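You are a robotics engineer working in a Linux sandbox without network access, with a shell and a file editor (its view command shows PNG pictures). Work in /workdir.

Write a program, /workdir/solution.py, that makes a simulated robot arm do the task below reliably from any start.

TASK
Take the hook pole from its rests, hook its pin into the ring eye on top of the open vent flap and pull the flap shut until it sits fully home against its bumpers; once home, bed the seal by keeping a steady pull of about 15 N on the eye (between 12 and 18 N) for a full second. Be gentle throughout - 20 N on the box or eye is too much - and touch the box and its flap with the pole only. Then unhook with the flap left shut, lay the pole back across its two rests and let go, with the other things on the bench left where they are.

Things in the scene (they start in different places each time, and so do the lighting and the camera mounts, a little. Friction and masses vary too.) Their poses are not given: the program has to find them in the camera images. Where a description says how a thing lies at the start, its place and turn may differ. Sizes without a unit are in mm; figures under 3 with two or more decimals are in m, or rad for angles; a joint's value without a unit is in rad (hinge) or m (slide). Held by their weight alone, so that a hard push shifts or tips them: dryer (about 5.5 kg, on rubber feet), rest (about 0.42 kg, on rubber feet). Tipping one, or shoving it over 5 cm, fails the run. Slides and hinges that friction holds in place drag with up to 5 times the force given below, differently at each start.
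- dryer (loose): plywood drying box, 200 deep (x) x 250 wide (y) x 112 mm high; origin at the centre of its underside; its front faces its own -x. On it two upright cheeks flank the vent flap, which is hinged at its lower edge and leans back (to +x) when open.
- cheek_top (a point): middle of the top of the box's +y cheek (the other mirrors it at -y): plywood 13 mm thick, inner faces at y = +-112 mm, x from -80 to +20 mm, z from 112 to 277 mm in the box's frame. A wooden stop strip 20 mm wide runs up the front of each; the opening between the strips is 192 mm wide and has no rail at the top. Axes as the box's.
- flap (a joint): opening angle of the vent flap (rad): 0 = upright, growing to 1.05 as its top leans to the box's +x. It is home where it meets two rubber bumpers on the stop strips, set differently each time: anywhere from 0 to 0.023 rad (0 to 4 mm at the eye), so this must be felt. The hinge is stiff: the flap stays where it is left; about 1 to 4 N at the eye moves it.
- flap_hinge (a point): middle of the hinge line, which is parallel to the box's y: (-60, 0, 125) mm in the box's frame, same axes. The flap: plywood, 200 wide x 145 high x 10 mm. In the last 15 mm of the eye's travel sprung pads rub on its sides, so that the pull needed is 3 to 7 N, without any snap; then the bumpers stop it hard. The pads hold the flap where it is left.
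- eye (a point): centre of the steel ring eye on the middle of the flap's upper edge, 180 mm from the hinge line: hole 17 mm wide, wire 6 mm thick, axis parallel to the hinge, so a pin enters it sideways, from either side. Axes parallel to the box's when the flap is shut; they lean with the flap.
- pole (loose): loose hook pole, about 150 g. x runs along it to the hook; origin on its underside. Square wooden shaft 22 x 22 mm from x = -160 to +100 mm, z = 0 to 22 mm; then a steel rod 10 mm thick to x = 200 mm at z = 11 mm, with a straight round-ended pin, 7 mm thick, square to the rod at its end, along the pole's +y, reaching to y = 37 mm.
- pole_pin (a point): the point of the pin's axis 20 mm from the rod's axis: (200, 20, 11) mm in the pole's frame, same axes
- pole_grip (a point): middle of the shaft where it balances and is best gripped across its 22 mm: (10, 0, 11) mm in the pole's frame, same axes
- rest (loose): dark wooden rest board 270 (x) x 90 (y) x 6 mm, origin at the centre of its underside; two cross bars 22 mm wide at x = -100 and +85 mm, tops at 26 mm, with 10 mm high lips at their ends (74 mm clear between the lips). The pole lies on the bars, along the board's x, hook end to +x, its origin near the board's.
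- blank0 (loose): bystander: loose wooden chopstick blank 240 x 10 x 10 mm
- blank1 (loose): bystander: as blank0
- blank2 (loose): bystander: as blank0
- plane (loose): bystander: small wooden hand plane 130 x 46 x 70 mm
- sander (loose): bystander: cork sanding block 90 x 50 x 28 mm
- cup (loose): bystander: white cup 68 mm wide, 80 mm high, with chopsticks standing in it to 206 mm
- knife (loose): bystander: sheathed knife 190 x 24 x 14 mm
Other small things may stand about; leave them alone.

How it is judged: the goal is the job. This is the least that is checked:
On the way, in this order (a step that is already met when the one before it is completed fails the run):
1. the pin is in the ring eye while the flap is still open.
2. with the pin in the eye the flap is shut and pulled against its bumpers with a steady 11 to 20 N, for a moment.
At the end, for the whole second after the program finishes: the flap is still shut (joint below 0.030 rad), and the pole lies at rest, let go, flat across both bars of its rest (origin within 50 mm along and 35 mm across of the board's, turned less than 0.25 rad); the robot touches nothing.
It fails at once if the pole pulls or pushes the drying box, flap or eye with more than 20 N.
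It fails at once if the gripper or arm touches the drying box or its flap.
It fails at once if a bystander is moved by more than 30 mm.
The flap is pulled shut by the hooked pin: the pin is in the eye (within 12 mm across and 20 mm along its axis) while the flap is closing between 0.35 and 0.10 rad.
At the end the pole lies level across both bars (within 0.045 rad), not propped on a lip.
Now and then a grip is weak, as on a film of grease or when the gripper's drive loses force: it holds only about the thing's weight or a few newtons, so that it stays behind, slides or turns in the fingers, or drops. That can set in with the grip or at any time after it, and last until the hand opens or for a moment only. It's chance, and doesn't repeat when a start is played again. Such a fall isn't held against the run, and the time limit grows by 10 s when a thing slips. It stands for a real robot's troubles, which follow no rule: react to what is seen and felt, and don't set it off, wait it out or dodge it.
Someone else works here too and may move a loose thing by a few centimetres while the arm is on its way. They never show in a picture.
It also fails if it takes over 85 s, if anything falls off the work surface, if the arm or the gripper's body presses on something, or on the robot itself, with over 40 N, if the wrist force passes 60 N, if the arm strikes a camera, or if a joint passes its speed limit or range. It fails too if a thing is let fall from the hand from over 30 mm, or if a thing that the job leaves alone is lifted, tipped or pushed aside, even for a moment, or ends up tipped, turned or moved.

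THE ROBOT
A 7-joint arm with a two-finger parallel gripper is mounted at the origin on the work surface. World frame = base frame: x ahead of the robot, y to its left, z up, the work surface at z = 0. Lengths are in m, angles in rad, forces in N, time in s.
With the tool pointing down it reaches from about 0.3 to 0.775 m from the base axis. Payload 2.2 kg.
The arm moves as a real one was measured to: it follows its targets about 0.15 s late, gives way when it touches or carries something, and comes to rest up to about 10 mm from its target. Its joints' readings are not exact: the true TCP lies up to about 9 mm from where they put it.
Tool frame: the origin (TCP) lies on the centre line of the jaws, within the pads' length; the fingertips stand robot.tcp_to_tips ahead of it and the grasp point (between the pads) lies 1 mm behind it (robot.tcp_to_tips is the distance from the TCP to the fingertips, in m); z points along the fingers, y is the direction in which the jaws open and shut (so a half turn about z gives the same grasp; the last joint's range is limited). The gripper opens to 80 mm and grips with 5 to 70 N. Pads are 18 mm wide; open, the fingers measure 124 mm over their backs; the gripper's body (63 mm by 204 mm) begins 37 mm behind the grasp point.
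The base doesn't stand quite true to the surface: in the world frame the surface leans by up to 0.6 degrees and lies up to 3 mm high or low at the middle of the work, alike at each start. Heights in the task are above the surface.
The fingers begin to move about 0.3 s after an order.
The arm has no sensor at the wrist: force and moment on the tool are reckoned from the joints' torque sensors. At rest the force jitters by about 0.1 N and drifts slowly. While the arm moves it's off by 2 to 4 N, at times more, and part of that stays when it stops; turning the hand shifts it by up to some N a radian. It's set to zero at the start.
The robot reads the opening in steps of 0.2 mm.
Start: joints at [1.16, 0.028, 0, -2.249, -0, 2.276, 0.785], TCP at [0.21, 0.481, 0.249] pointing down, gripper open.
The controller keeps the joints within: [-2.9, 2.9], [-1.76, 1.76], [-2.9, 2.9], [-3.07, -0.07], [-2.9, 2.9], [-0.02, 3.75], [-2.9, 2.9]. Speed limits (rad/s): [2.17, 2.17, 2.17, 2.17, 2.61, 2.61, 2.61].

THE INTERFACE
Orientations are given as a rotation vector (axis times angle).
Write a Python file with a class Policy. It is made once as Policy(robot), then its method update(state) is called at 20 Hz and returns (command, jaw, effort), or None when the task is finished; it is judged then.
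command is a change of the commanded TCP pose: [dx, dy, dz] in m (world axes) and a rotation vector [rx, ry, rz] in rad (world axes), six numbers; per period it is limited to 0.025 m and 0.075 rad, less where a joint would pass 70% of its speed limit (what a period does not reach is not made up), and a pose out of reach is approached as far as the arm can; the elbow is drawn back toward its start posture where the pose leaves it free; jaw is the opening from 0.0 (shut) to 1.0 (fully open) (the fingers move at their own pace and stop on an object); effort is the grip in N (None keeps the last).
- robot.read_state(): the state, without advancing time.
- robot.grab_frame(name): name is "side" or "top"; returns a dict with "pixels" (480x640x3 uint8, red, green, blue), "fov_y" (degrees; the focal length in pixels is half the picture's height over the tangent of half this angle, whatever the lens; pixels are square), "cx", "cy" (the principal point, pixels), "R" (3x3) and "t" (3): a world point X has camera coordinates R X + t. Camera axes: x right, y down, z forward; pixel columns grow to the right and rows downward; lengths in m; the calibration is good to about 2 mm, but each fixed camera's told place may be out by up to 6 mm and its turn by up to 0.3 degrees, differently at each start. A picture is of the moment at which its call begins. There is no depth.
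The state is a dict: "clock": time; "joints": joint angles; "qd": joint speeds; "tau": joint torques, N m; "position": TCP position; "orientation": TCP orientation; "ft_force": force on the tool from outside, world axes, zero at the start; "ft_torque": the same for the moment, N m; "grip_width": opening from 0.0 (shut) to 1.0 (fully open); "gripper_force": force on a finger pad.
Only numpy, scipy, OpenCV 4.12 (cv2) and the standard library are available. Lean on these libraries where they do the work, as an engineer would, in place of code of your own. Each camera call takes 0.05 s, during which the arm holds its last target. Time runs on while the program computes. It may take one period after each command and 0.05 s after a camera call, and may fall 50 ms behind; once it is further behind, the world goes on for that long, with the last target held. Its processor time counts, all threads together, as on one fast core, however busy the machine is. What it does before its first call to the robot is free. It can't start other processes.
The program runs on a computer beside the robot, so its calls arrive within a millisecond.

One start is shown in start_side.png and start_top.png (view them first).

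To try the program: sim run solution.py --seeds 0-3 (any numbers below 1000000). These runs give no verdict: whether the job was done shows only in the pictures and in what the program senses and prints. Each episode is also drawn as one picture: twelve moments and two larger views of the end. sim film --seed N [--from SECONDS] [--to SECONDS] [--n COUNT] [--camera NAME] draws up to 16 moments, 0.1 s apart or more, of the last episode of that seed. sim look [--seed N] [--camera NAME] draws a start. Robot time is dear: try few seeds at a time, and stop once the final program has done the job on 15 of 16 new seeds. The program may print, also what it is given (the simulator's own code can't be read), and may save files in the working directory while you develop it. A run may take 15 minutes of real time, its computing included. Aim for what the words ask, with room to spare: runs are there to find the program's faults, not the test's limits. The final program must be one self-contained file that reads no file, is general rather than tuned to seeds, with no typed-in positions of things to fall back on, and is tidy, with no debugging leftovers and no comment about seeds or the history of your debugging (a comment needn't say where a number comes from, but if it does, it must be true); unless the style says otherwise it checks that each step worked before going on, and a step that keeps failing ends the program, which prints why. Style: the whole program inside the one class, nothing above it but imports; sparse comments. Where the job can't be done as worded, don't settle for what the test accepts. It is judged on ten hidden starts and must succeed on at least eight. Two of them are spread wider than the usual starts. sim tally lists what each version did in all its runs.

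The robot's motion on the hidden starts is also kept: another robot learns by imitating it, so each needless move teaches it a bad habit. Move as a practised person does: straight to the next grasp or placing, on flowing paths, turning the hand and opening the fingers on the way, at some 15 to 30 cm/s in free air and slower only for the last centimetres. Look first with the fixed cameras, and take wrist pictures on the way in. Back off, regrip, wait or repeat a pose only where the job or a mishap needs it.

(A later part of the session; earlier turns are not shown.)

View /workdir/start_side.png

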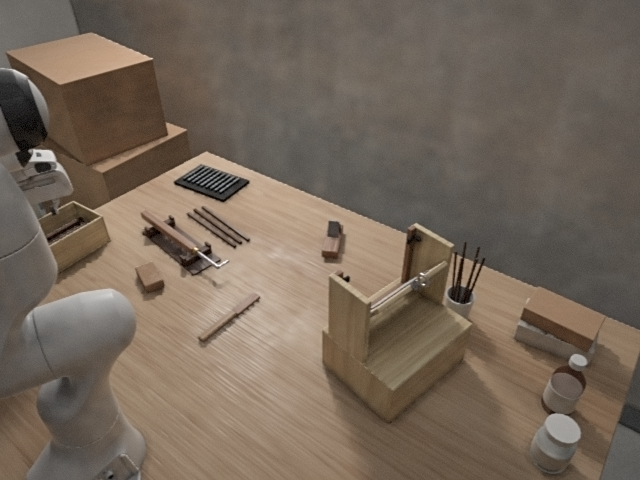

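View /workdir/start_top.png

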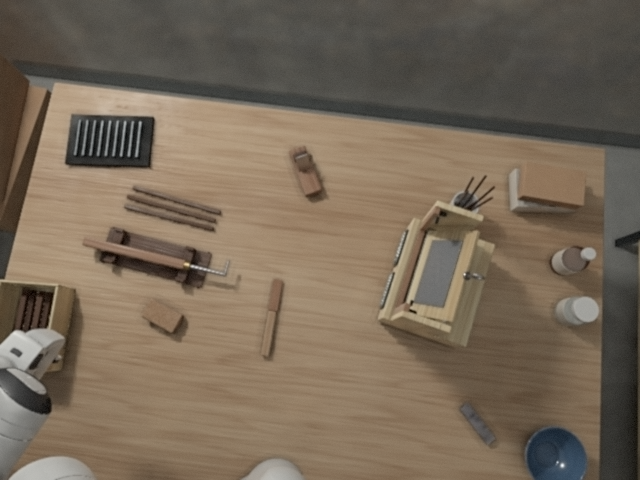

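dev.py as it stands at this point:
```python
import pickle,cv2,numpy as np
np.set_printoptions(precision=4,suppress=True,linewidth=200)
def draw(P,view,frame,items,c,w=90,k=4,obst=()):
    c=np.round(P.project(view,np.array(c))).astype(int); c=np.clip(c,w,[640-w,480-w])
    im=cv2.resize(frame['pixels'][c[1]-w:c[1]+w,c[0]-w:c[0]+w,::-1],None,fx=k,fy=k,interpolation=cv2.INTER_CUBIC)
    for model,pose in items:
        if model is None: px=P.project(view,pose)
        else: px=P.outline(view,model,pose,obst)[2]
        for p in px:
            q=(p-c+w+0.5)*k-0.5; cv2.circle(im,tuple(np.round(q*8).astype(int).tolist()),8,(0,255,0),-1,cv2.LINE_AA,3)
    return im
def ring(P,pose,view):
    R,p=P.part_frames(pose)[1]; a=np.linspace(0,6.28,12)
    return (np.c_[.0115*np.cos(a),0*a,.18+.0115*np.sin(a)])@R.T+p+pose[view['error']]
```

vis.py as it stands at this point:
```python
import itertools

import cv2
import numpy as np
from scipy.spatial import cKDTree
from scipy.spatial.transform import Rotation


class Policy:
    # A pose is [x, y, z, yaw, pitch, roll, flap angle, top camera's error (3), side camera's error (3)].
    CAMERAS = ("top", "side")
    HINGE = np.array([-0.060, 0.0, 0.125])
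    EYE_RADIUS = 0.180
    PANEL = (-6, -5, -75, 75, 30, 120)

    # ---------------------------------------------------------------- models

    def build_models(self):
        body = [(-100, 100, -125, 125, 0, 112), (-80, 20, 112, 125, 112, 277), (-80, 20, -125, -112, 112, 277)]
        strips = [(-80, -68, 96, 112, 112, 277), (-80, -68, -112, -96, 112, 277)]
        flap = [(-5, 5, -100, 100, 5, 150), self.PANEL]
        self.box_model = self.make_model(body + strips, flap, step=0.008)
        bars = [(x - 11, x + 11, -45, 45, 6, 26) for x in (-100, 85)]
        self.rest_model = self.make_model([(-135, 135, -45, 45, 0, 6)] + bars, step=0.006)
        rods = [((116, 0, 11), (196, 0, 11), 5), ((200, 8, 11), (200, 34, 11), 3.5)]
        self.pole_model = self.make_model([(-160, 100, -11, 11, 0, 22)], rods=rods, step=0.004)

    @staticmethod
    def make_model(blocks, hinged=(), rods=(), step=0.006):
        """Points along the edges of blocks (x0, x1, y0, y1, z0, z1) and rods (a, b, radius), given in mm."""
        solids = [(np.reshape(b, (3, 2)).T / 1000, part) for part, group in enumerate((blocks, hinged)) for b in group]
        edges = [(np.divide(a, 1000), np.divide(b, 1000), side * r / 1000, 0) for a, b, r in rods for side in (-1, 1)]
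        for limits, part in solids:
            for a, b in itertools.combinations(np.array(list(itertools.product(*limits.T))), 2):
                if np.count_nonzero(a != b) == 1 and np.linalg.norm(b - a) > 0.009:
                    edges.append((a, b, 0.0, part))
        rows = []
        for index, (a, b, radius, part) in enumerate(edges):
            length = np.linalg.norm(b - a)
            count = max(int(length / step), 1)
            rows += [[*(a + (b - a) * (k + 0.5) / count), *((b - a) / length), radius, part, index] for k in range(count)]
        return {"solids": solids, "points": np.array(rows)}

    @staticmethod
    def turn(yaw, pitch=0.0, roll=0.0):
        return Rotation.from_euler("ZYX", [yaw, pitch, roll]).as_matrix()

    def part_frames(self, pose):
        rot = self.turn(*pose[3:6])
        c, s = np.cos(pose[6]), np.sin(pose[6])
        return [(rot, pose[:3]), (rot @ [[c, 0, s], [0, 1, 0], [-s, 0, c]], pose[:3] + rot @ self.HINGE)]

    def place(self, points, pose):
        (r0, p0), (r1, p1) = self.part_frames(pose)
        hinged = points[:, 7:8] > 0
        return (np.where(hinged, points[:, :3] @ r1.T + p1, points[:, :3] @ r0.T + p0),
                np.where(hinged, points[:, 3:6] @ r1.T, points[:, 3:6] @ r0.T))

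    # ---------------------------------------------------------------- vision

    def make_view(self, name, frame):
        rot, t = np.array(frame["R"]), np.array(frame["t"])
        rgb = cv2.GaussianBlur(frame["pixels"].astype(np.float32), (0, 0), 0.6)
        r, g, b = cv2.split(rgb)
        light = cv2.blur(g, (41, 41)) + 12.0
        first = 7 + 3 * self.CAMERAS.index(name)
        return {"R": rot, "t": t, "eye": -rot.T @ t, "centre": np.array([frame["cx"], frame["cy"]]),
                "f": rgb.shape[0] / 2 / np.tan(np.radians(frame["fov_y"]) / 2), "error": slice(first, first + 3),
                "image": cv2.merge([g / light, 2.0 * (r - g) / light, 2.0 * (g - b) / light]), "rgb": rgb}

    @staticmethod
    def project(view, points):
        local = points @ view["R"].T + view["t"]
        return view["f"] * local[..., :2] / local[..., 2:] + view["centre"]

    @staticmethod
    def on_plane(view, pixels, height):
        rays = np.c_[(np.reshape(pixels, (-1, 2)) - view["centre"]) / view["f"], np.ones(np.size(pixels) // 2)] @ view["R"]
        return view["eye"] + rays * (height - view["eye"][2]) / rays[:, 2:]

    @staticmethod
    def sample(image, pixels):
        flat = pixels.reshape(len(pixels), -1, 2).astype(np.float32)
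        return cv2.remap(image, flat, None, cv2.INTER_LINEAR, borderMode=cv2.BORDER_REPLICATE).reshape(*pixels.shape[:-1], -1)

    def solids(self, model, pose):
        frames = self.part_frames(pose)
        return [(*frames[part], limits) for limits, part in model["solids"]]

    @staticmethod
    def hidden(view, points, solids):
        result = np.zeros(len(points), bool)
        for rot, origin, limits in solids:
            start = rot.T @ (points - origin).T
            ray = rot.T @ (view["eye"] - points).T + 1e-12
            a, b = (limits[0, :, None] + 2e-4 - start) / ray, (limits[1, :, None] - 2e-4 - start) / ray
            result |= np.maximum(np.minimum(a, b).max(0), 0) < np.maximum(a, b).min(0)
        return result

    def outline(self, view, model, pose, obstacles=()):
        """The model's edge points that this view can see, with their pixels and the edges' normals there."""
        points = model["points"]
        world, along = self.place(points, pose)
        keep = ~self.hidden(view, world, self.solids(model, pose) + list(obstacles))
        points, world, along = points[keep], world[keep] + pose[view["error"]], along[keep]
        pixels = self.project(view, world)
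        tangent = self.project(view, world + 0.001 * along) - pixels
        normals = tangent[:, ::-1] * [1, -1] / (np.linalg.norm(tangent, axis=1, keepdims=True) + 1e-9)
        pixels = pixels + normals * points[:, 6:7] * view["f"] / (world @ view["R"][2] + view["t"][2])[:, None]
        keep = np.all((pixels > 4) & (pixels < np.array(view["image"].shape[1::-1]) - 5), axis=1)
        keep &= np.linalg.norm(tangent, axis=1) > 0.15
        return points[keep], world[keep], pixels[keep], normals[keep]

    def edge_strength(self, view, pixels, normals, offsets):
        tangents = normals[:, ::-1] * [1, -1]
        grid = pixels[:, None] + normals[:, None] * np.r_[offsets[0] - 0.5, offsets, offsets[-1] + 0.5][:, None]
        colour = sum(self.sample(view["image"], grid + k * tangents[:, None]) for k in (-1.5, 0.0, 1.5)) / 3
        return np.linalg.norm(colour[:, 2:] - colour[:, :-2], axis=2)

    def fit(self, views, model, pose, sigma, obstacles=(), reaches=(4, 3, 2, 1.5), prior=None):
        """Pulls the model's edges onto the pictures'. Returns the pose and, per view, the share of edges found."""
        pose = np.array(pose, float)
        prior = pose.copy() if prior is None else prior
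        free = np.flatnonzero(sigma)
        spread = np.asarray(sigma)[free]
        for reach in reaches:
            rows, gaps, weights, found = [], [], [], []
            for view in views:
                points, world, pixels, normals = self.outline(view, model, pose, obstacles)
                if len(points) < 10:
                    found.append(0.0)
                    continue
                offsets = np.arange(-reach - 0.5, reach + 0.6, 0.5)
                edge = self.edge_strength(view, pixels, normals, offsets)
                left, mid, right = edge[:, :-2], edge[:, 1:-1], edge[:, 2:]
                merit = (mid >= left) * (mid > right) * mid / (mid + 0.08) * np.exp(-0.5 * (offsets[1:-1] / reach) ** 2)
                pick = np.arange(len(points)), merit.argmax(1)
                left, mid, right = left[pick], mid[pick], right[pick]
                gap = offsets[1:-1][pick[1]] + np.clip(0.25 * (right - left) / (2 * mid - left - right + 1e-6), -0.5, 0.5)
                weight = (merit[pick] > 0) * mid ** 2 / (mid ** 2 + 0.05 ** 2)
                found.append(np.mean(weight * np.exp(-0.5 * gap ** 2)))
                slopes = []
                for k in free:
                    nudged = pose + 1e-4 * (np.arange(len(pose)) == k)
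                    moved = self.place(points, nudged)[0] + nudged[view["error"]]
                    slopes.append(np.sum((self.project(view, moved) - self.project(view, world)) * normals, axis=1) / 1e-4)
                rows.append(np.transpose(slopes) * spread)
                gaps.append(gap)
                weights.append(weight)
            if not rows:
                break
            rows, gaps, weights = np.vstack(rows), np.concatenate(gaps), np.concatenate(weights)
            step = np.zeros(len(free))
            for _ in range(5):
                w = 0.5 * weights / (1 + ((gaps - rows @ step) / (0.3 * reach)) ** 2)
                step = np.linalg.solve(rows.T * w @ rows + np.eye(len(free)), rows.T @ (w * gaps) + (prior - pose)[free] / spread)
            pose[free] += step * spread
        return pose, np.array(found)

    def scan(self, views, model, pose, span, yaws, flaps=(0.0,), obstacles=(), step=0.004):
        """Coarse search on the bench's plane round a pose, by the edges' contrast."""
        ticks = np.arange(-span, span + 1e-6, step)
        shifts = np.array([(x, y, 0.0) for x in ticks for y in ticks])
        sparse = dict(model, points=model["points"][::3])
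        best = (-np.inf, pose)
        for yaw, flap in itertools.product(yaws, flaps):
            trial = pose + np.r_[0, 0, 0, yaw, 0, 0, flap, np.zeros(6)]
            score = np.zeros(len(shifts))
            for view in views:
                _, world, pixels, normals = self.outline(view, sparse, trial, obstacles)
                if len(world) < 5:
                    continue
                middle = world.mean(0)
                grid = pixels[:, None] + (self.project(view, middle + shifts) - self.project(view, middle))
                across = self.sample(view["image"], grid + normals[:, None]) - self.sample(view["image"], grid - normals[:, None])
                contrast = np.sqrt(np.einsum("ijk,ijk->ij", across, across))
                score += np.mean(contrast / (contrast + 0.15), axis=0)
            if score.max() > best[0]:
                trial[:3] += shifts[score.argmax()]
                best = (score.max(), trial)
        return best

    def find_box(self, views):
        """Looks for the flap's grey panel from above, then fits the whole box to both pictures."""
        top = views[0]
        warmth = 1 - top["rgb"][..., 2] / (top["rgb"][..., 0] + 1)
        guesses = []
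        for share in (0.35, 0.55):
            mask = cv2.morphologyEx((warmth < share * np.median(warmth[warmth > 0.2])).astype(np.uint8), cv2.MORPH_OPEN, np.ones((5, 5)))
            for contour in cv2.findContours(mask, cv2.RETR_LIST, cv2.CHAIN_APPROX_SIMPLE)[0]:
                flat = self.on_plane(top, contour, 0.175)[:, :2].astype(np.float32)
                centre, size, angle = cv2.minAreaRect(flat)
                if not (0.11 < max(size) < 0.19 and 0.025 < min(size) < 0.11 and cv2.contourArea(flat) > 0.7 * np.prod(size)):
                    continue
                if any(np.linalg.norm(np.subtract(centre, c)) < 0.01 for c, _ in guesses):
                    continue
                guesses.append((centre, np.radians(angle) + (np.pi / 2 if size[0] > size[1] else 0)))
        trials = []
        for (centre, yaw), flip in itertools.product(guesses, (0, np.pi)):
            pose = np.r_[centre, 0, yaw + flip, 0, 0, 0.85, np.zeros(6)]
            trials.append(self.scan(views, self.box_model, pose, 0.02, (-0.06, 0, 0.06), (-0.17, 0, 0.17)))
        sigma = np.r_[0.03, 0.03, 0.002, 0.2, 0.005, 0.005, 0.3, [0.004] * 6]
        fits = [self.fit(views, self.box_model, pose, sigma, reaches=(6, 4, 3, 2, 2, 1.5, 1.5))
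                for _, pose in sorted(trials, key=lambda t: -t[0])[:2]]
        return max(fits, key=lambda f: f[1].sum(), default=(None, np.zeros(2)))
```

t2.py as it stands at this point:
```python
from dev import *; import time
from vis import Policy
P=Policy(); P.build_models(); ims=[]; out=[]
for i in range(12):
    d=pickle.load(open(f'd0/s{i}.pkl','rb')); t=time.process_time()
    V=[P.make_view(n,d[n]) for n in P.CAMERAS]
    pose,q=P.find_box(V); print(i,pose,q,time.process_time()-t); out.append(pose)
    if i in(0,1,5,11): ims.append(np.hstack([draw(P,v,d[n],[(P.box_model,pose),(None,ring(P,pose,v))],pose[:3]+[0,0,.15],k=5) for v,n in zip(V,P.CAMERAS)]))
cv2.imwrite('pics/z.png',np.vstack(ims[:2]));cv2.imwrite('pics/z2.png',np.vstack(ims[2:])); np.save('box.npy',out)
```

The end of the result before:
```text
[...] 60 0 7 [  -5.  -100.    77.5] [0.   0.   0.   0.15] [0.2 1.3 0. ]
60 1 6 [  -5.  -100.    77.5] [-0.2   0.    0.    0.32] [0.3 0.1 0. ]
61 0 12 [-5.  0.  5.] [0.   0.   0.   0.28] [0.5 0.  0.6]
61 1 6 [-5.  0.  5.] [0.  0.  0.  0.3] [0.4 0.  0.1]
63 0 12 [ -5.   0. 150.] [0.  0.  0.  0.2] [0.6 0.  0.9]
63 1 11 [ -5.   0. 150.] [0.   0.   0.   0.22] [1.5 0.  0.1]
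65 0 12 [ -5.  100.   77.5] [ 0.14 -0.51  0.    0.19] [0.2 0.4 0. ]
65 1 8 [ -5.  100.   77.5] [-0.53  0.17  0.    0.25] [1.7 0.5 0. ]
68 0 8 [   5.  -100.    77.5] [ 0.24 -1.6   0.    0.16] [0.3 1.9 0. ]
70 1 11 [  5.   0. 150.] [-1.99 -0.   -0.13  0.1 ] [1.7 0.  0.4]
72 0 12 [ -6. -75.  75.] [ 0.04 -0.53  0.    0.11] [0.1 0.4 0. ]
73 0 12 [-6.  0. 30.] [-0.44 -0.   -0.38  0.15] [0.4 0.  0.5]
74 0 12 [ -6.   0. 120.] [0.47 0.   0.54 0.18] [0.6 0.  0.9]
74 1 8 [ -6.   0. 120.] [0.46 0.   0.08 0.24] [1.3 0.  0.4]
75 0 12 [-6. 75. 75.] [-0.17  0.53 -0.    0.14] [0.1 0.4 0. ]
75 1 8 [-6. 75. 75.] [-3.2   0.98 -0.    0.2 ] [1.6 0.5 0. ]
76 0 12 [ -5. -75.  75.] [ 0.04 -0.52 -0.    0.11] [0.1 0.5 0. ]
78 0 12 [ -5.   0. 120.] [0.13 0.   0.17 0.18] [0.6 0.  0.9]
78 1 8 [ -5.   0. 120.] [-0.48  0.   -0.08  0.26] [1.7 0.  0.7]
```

```bash
cd /workdir; python3 - <<'E'
s=open('vis.py').read()
i=s.index("        sigma = np.r_[0.03, 0.03, 0.002, 0.2, 0.005")
s=s[:i]+'''        fits = [self.fit_box(views, pose) for _, pose in sorted(trials, key=lambda t: -t[0])[:2]]
        return max(fits, key=lambda f: f[1].sum(), default=(None, np.zeros(2)))

    def fit_box(self, views, pose):
        """The box is the common reference, so each camera's own error is solved for along with it."""
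        sigma = np.r_[0.03, 0.03, 0.002, 0.2, 0.005, 0.005, 0.3, [0.004] * 6]
        prior = pose.copy()
        pose, _ = self.fit(views, self.box_model, pose, sigma, reaches=(6, 4, 3))
        for view in views:
            pose[view["error"]] += self.scan([view], self.box_model, pose, 0.014, (0,), step=0.002)[1][:3] - pose[:3]
        fits = [self.fit(views, self.box_model, pose + turn * (np.arange(13) == 6), sigma, reaches=(3, 2, 1.5, 1.5), prior=prior)
                for turn in (-0.06, 0.0, 0.06)]
        return max(fits, key=lambda f: f[1].sum())

    def overhead_matches(self, view, feature, patches, height, yaws, count):
        """Best places for a flat pattern of patches (x0, x1, y0, y1, value) in the picture, seen square-on."""
        cell, half = 0.004, 56
        xs, ys = np.arange(-0.1, 1.05, cell), np.arange(-0.85, 0.85, cell)
        plan = np.stack([*np.meshgrid(xs, ys, indexing="ij"), np.full((len(xs), len(ys)), height)], axis=-1)
        flat = self.sample(feature, self.project(view, plan))
        ticks = np.arange(-half, half + 1) * cell * 1000
        grid = np.stack(np.meshgrid(ticks, ticks, indexing="ij"), axis=-1)
        matches = []
        for yaw in yaws:
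            x, y = np.moveaxis(grid @ self.turn(yaw)[:2, :2], -1, 0)
            pattern = np.zeros((*x.shape, flat.shape[2]), np.float32)
            for x0, x1, y0, y1, value in patches:
                inside = (x > x0) & (x < x1) & (y > y0) & (y < y1)
                pattern[inside] += np.float32(value) / inside.sum()
            _, score, _, (j, i) = cv2.minMaxLoc(cv2.matchTemplate(flat, pattern, cv2.TM_CCORR))
            matches.append((score, np.r_[xs[i + half], ys[j + half], 0, yaw, np.zeros(9)]))
        chosen = []
        for _, pose in sorted(matches, key=lambda m: -m[0]):
            if all(np.linalg.norm(pose[:2] - c[:2]) > 0.04 or np.cos(pose[3] - c[3]) < 0.9 for c in chosen):
                chosen.append(pose)
        return chosen[:count]

    def find_rest(self, views, box):
        """Finds the dark board from above, then the pole on it, which tells which way round both are."""
        shade = np.log(views[0]["rgb"][..., 0] + 12.0)
        patches = [(-135, 135, 18, 45, -1), (-135, 135, -45, -18, -1), (-135, 135, 50, 70, 0.6), (-135, 135, -70, -50, 0.6),
                   (140, 165, -45, 45, 0.4), (-165, -140, -45, 45, 0.4)]
        obstacles = self.solids(self.box_model, box)
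        best = (0.0, None, None)
        for guess, flip in itertools.product(self.overhead_matches(views[0], shade, patches, 0.01, np.radians(range(0, 180, 9)), 2), (0, np.pi)):
            guess = np.r_[guess[:3], guess[3] + flip, 0, 0, 0, box[7:]]
            rest, rest_seen = self.fit_rest(views, guess, 0.012, obstacles)
            pole, pole_seen = self.fit_lying_pole(views, rest + 0.026 * (np.arange(13) == 2), 0.028, obstacles)
            if rest_seen.sum() + pole_seen.sum() > best[0]:
                best = (rest_seen.sum() + pole_seen.sum(), rest, pole)
        return best

    def fit_rest(self, views, pose, span, obstacles):
        pose = self.scan(views[:1], self.rest_model, pose, span, (-0.08, -0.04, 0, 0.04, 0.08), obstacles=obstacles)[1]
        return self.fit(views, self.rest_model, pose, np.r_[0.02, 0.02, 0.002, 0.1, 0, 0, 0, [0.002] * 6], obstacles)

    def fit_lying_pole(self, views, pose, span, obstacles):
        pose = self.scan(views, self.pole_model, pose, span, np.arange(-0.09, 0.1, 0.03), obstacles=obstacles)[1]
        return self.fit(views, self.pole_model, pose, np.r_[0.02, 0.02, 0.002, 0.1, 0.005, 0, 0, [0.002] * 6], obstacles)
'''
s=s.replace("flap, step=0.008)","flap, step=0.007)")
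open('vis.py','w').write(s)
E
cat > t2.py <<'E'
from dev import *; import time
from vis import Policy
P=Policy(); P.build_models(); ims=[]; out=[]
for i in range(12):
    d=pickle.load(open(f'd0/s{i}.pkl','rb')); t=time.process_time()
    V=[P.make_view(n,d[n]) for n in P.CAMERAS]
    pose,q=P.find_box(V); t1=time.process_time()
    V2=[P.make_view(n,d[n+'2']) for n in P.CAMERAS]; p2,_=P.find_box(V2)
    print(i,pose[:7],q,t1-t, np.round(1000*(ring(P,pose,V[1])-ring(P,p2,V[1])).mean(0),1)); t=time.process_time()
    sc,rest,pole=P.find_rest(V,pose); print('     ',round(sc,2),rest[:4],P.turn(rest[3]).T@(pole[:3]-rest[:3]),pole[3]-rest[3],time.process_time()-t)
    ims.append(np.hstack([draw(P,v,d[n],[(P.rest_model,rest),(P.pole_model,pole)],pole[:3]+[0,-.02,0],w=80,k=3) for v,n in zip(V,P.CAMERAS)]))
    out.append(np.hstack([draw(P,v,d[n],[(None,ring(P,pose,v))],ring(P,pose,v).mean(0),w=20,k=8) for v,n in zip(V,P.CAMERAS)]))
cv2.imwrite('pics/z.png',np.vstack([np.hstack(ims[r:r+2]) for r in (0,2,6,8)]));cv2.imwrite('pics/z2.png',np.vstack([np.hstack(out[r:r+3]) for r in (0,3,6,9)]))
E
export OMP_NUM_THREADS=1 OPENBLAS_NUM_THREADS=1; python3 t2.py
```

View /workdir/pics/z.png

View /workdir/pics/z2.png

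```text
0 [ 0.4699 -0.2311 -0.0006  4.6041  0.007  -0.0034  0.8454] [0.645  0.6525] 0.34505472 [-0.   0.1 -0.2]
      1.5 [0.8191 0.5488 0.0005 4.9297] [-0.0281 -0.0192  0.0265] 0.11197203678768908 0.23447364000000015
1 [ 0.6196 -0.1197 -0.0012  5.2852  0.0044 -0.0009  0.6546] [0.5708 0.7064] 0.2894737999999999 [ 0.7  0.3 -0.5]
      2.99 [0.5379 0.3389 0.0006 4.3818] [0.0083 0.0028 0.0259] 0.036525489850301796 0.23761459000000018
2 [ 0.4181 -0.1594  0.0007  4.4639  0.0055  0.0007  0.7738] [0.7571 0.6244] 0.28587516000000024 [ 0.1  0.1 -0.1]
      1.59 [ 0.8053  0.5757 -0.0002  5.0952] [-0.0239 -0.0082  0.0265] 0.08743571610174339 0.22658519899999963
3 [ 0.4866 -0.2106 -0.0003  4.4516 -0.0009 -0.      0.6003] [0.6177 0.6426] 0.31699670000000024 [-0.1 -0.1  0.1]
      1.53 [ 0.7985  0.5428 -0.0001  1.9075] [0.0208 0.0128 0.026 ] 0.0842308663057787 0.2229425100000002
4 [ 0.5477 -0.124  -0.0014  4.1865  0.0022 -0.0009  0.7771] [0.6729 0.5958] 0.30407006999999986 [ 0.   0.1 -0. ]
      1.46 [ 0.797   0.5697 -0.0003  5.1018] [-0.0331 -0.0109  0.0261] 0.09834902531400491 0.2303974499999999
5 [ 0.5587 -0.232  -0.0007  4.5984  0.0053  0.0014  0.5939] [0.6612 0.602 ] 0.24304030000000054 [ 0.8  0.5 -0.6]
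      2.72 [0.5063 0.1825 0.0008 5.0577] [ 0.0032 -0.0038  0.026 ] 0.052298744650036255 0.22599672000000037
6 [ 0.4908 -0.2146  0.0005  4.5261  0.0028 -0.0003  0.9039] [0.5878 0.7023] 0.25210386000000007 [ 0.2  0.2 -0.4]
      1.37 [0.8262 0.5846 0.0001 4.7994] [-0.0184  0.0145  0.026 ] 0.054678435941049486 0.22812493999999983
7 [ 0.4453 -0.174  -0.0001  4.3169  0.0044 -0.0012  0.6707] [0.6289 0.5694] 0.31333370000000027 [0.  0.1 0.1]
      1.51 [0.7928 0.552  0.     1.9028] [0.0164 0.0203 0.0261] 0.10406090808624247 0.2323704400000004
8 [ 0.4735 -0.1648 -0.0005  4.8332  0.0026 -0.0016  0.8625] [0.6811 0.6396] 0.29785065 [-0.2 -0.1  0.1]
      1.3 [ 0.8016  0.5673 -0.0006  5.0826] [0.0058 0.0131 0.0265] 0.08217424436904608 0.22965512999999937
9 [ 0.5094 -0.1408 -0.0012  4.5763  0.0047 -0.0007  0.8148] [0.6648 0.5968] 0.24108520000000055 [-0.2 -0.2  0.3]
      2.75 [0.4986 0.2463 0.0008 4.6677] [-0.0014 -0.0073  0.0261] 0.036070214572182735 0.23651448999999936
10 [ 0.4856 -0.2841 -0.0006  4.5735  0.0028 -0.0013  0.7443] [0.5957 0.5978] 0.25468037999999993 [ 0.5  0.3 -0.6]
      1.26 [0.8332 0.5526 0.0013 4.7973] [-0.0305 -0.0117  0.0256] 0.09506070721846616 0.23616849999999978
11 [ 0.4685 -0.2226 -0.0001  4.0202  0.0021 -0.0019  0.6176] [0.5969 0.5012] 0.29160216000000005 [ 0.   0.1 -0.1]
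      1.63 [0.7753 0.5404 0.0013 4.8115] [-0.0303 -0.0102  0.026 ] 0.08871004826334694 0.2300788090000001
```

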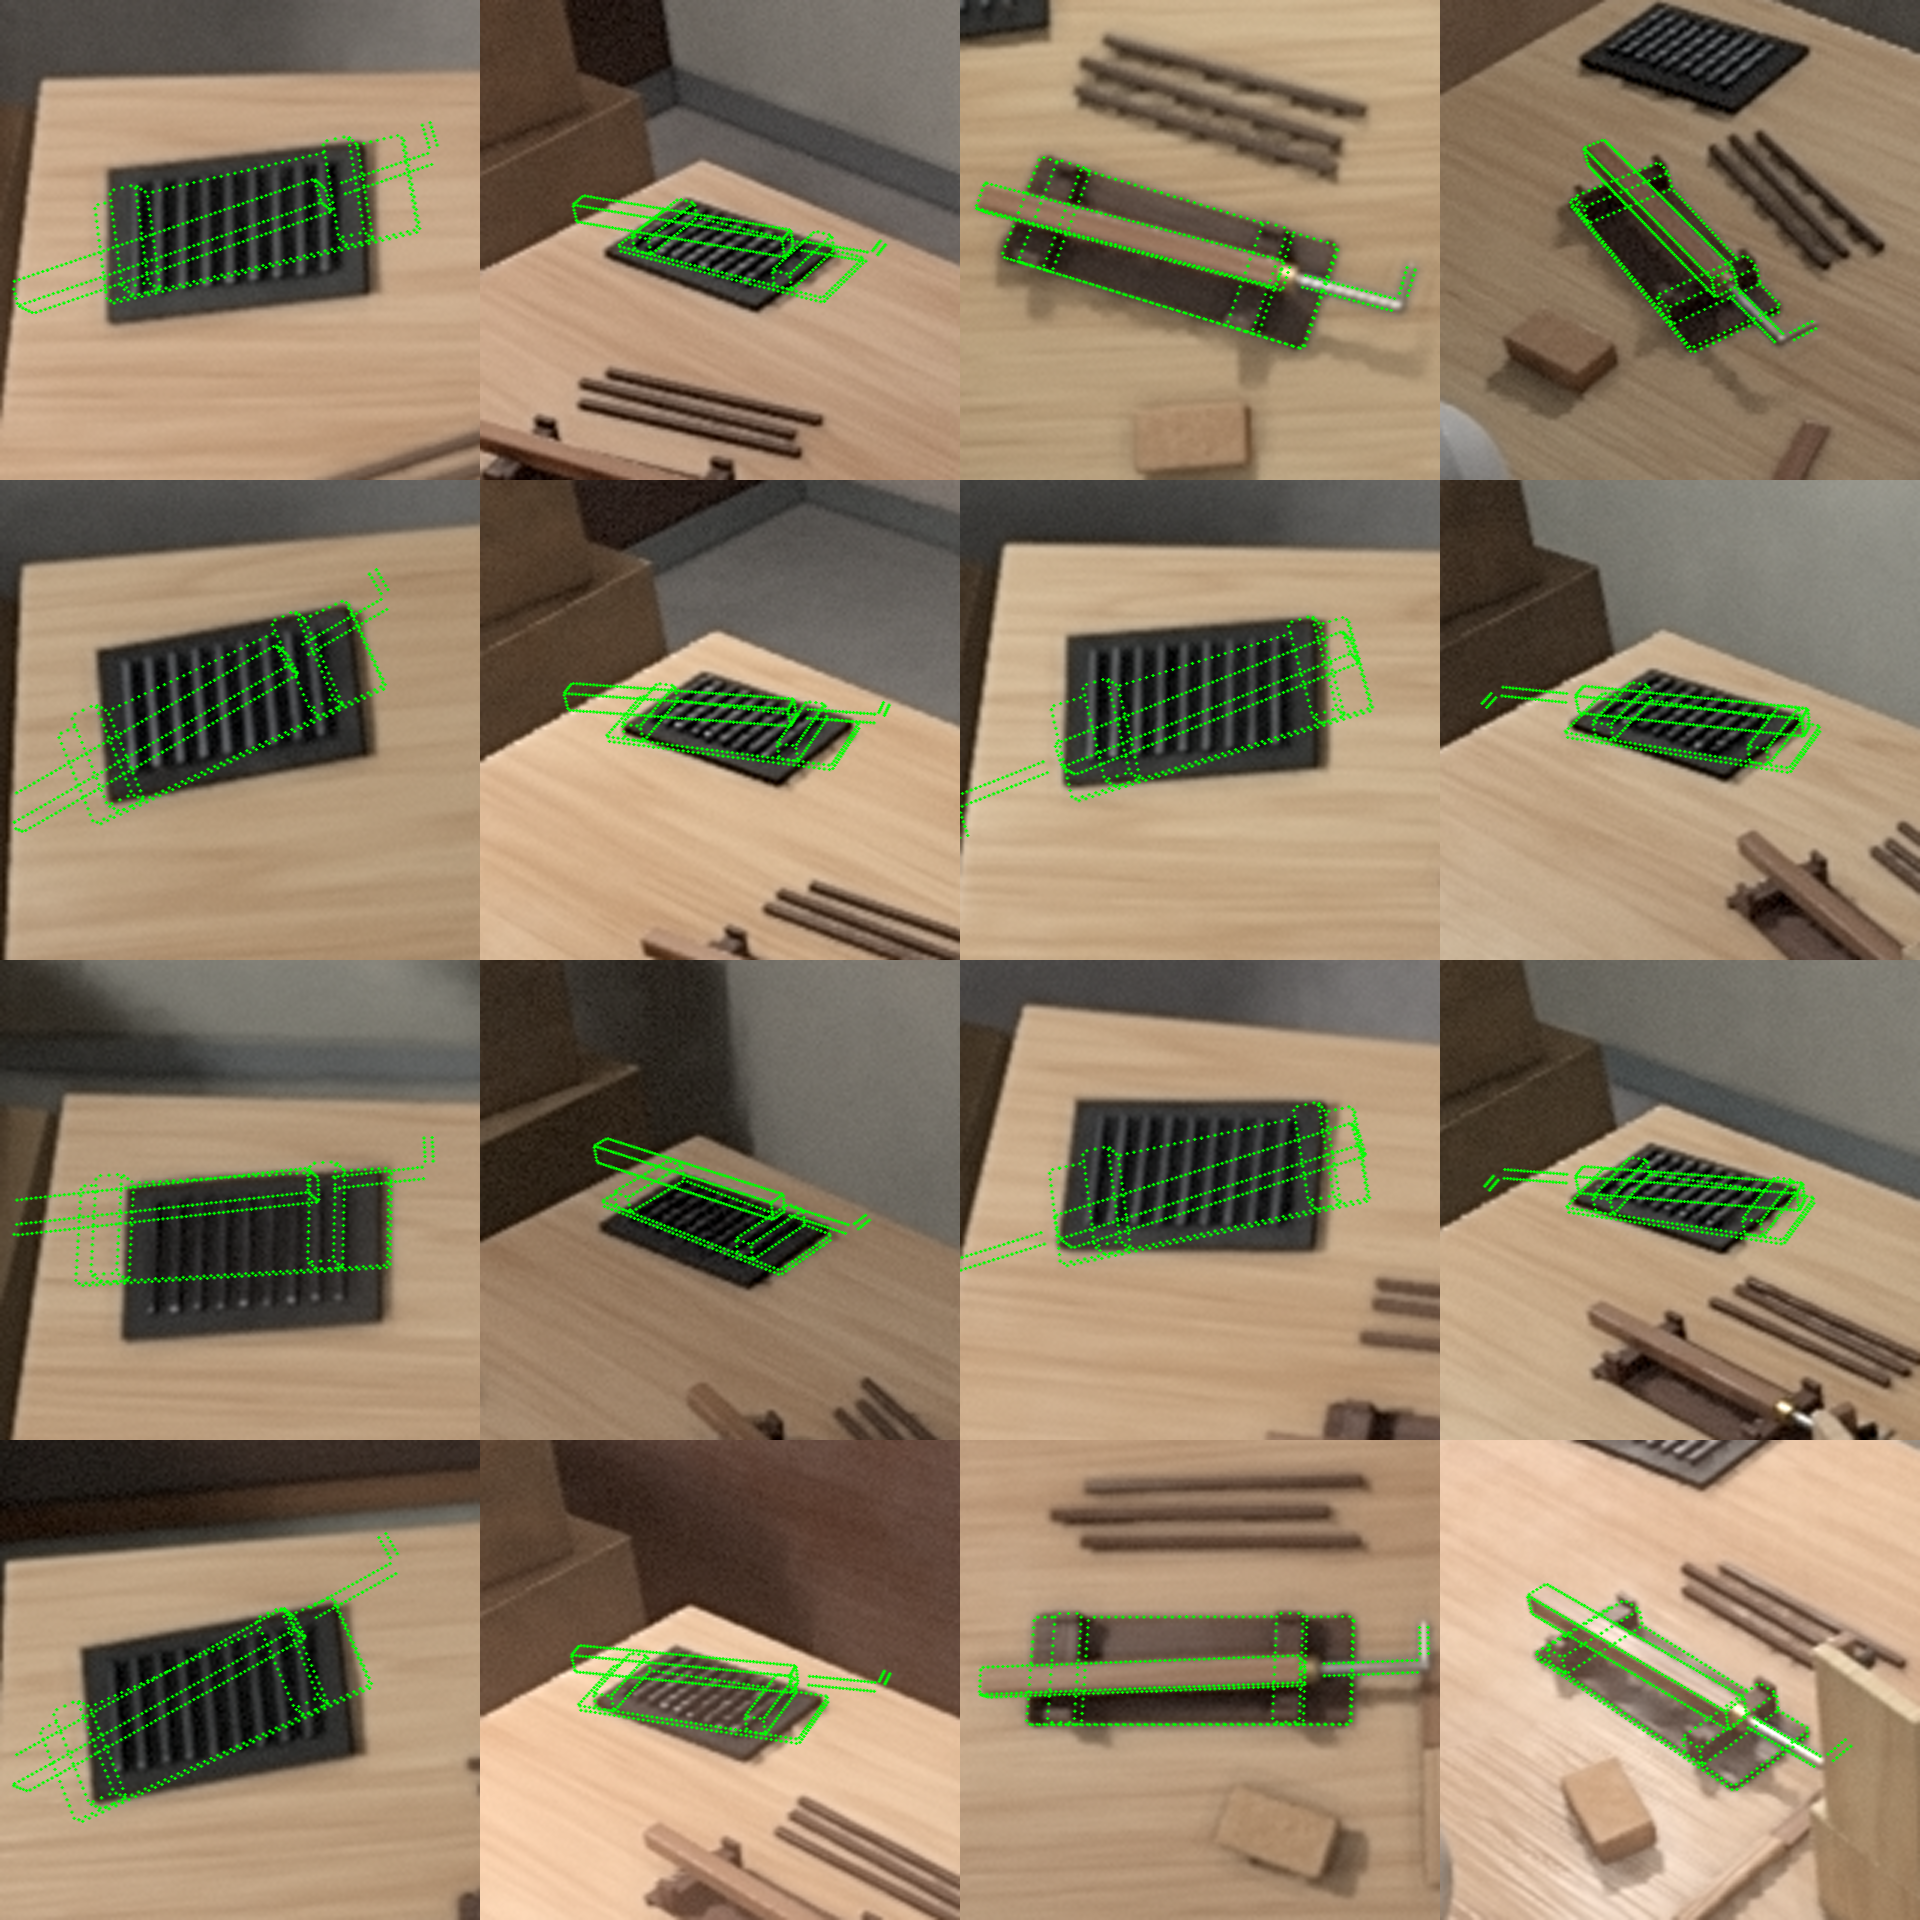

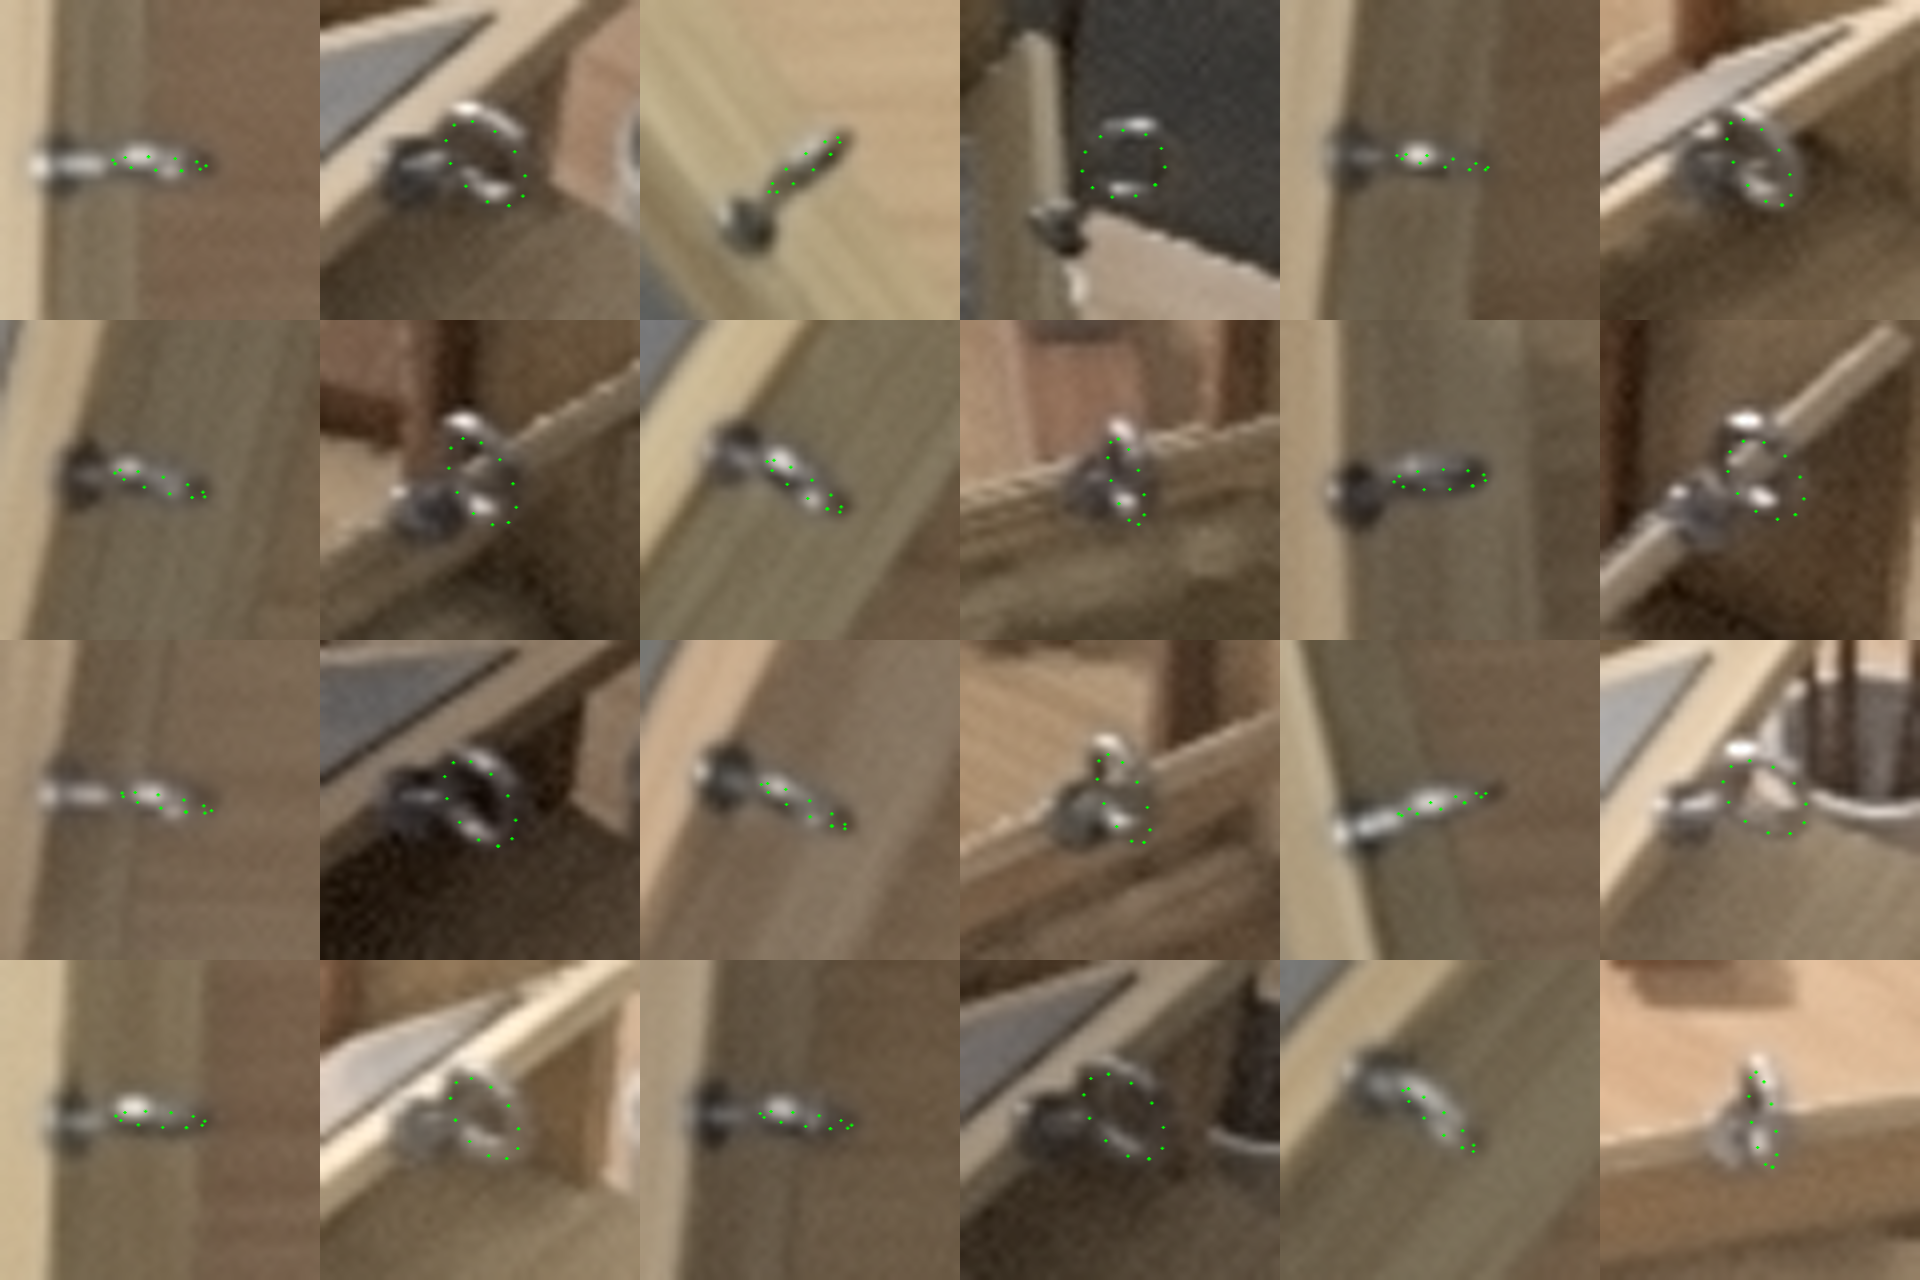

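```bash
cd /workdir; python3 - <<'E'
s=open('vis.py').read()
s=s.replace("""(140, 165, -45, 45, 0.4), (-165, -140, -45, 45, 0.4)]""","""(-100, 100, -9, 9, 0.8)]""").replace("range(0, 180, 9)), 2)","range(0, 180, 9)), 3)")
s=s.replace("""shade = np.log(views[0]["rgb"][..., 0] + 12.0)""","""shade = np.log(views[0]["rgb"][..., 0] + 40.0)""")
open('vis.py','w').write(s)
E
cat > t4.py <<'E'
from dev import *; import time
from vis import Policy
P=Policy(); P.build_models(); out=[]
for i in (3,5,7):
    d=pickle.load(open(f'd0/s{i}.pkl','rb'))
    V=[P.make_view(n,d[n]) for n in P.CAMERAS]
    pose,q=P.find_box(V)
    out.append(np.hstack([draw(P,v,d[n],[(P.box_model,pose),(None,ring(P,pose,v))],ring(P,pose,v).mean(0)+[0,.03,-.01],w=45,k=7) for v,n in zip(V,P.CAMERAS)]))
cv2.imwrite('pics/z3.png',np.hstack([np.vstack([o[:,:630],o[:,630:]]) for o in out]))
E
export OMP_NUM_THREADS=1 OPENBLAS_NUM_THREADS=1; python3 t2.py | grep '^  '; python3 t4.py
```

View /workdir/pics/z3.png

```text
      2.78 [0.4563 0.3311 0.0012 5.0116] [ 0.0126 -0.0097  0.0261] -0.05322766152089109 0.32176574999999996
      2.99 [0.5379 0.3389 0.0006 4.3818] [0.0083 0.0028 0.0259] 0.036525489850301796 0.31547225
      2.77 [0.4974 0.1813 0.0016 4.8229] [ 0.0058 -0.0065  0.026 ] 0.018899286382661806 0.2895220099999998
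      2.76 [ 0.6015  0.1564 -0.0001  4.4409] [0.0009 0.0005 0.0261] 0.012453667018304415 0.3105801600000002
      2.67 [0.4653 0.3684 0.0006 4.7442] [0.0128 0.0013 0.0254] 0.03351363426471554 0.32633579999999984
      2.72 [0.5063 0.1825 0.0008 5.0577] [ 0.0032 -0.0038  0.026 ] 0.052298744650036255 0.2795413600000005
      2.68 [0.5095 0.1483 0.0016 4.4471] [-0.0043  0.0074  0.0265] 0.06372064849928716 0.2996564400000006
      2.72 [0.5578 0.2757 0.0007 4.6934] [-0.0053 -0.0036  0.0255] -0.009546142927140622 0.30820150999999996
      2.63 [0.5659 0.2214 0.0004 4.6942] [-0.0074 -0.0047  0.0253] -0.03671525086181138 0.3105407600000003
      2.75 [0.4986 0.2463 0.0008 4.6677] [-0.0014 -0.0073  0.0261] 0.036070214572182735 0.3112666500000003
      2.47 [0.5449 0.2825 0.0014 5.0276] [ 0.0097 -0.0028  0.0257] 0.02955979654290708 0.30921790000000016
      2.73 [0.4634 0.299  0.0016 4.8009] [-0.0051  0.0021  0.0256] -0.029752467219607226 0.3186740599999993
```

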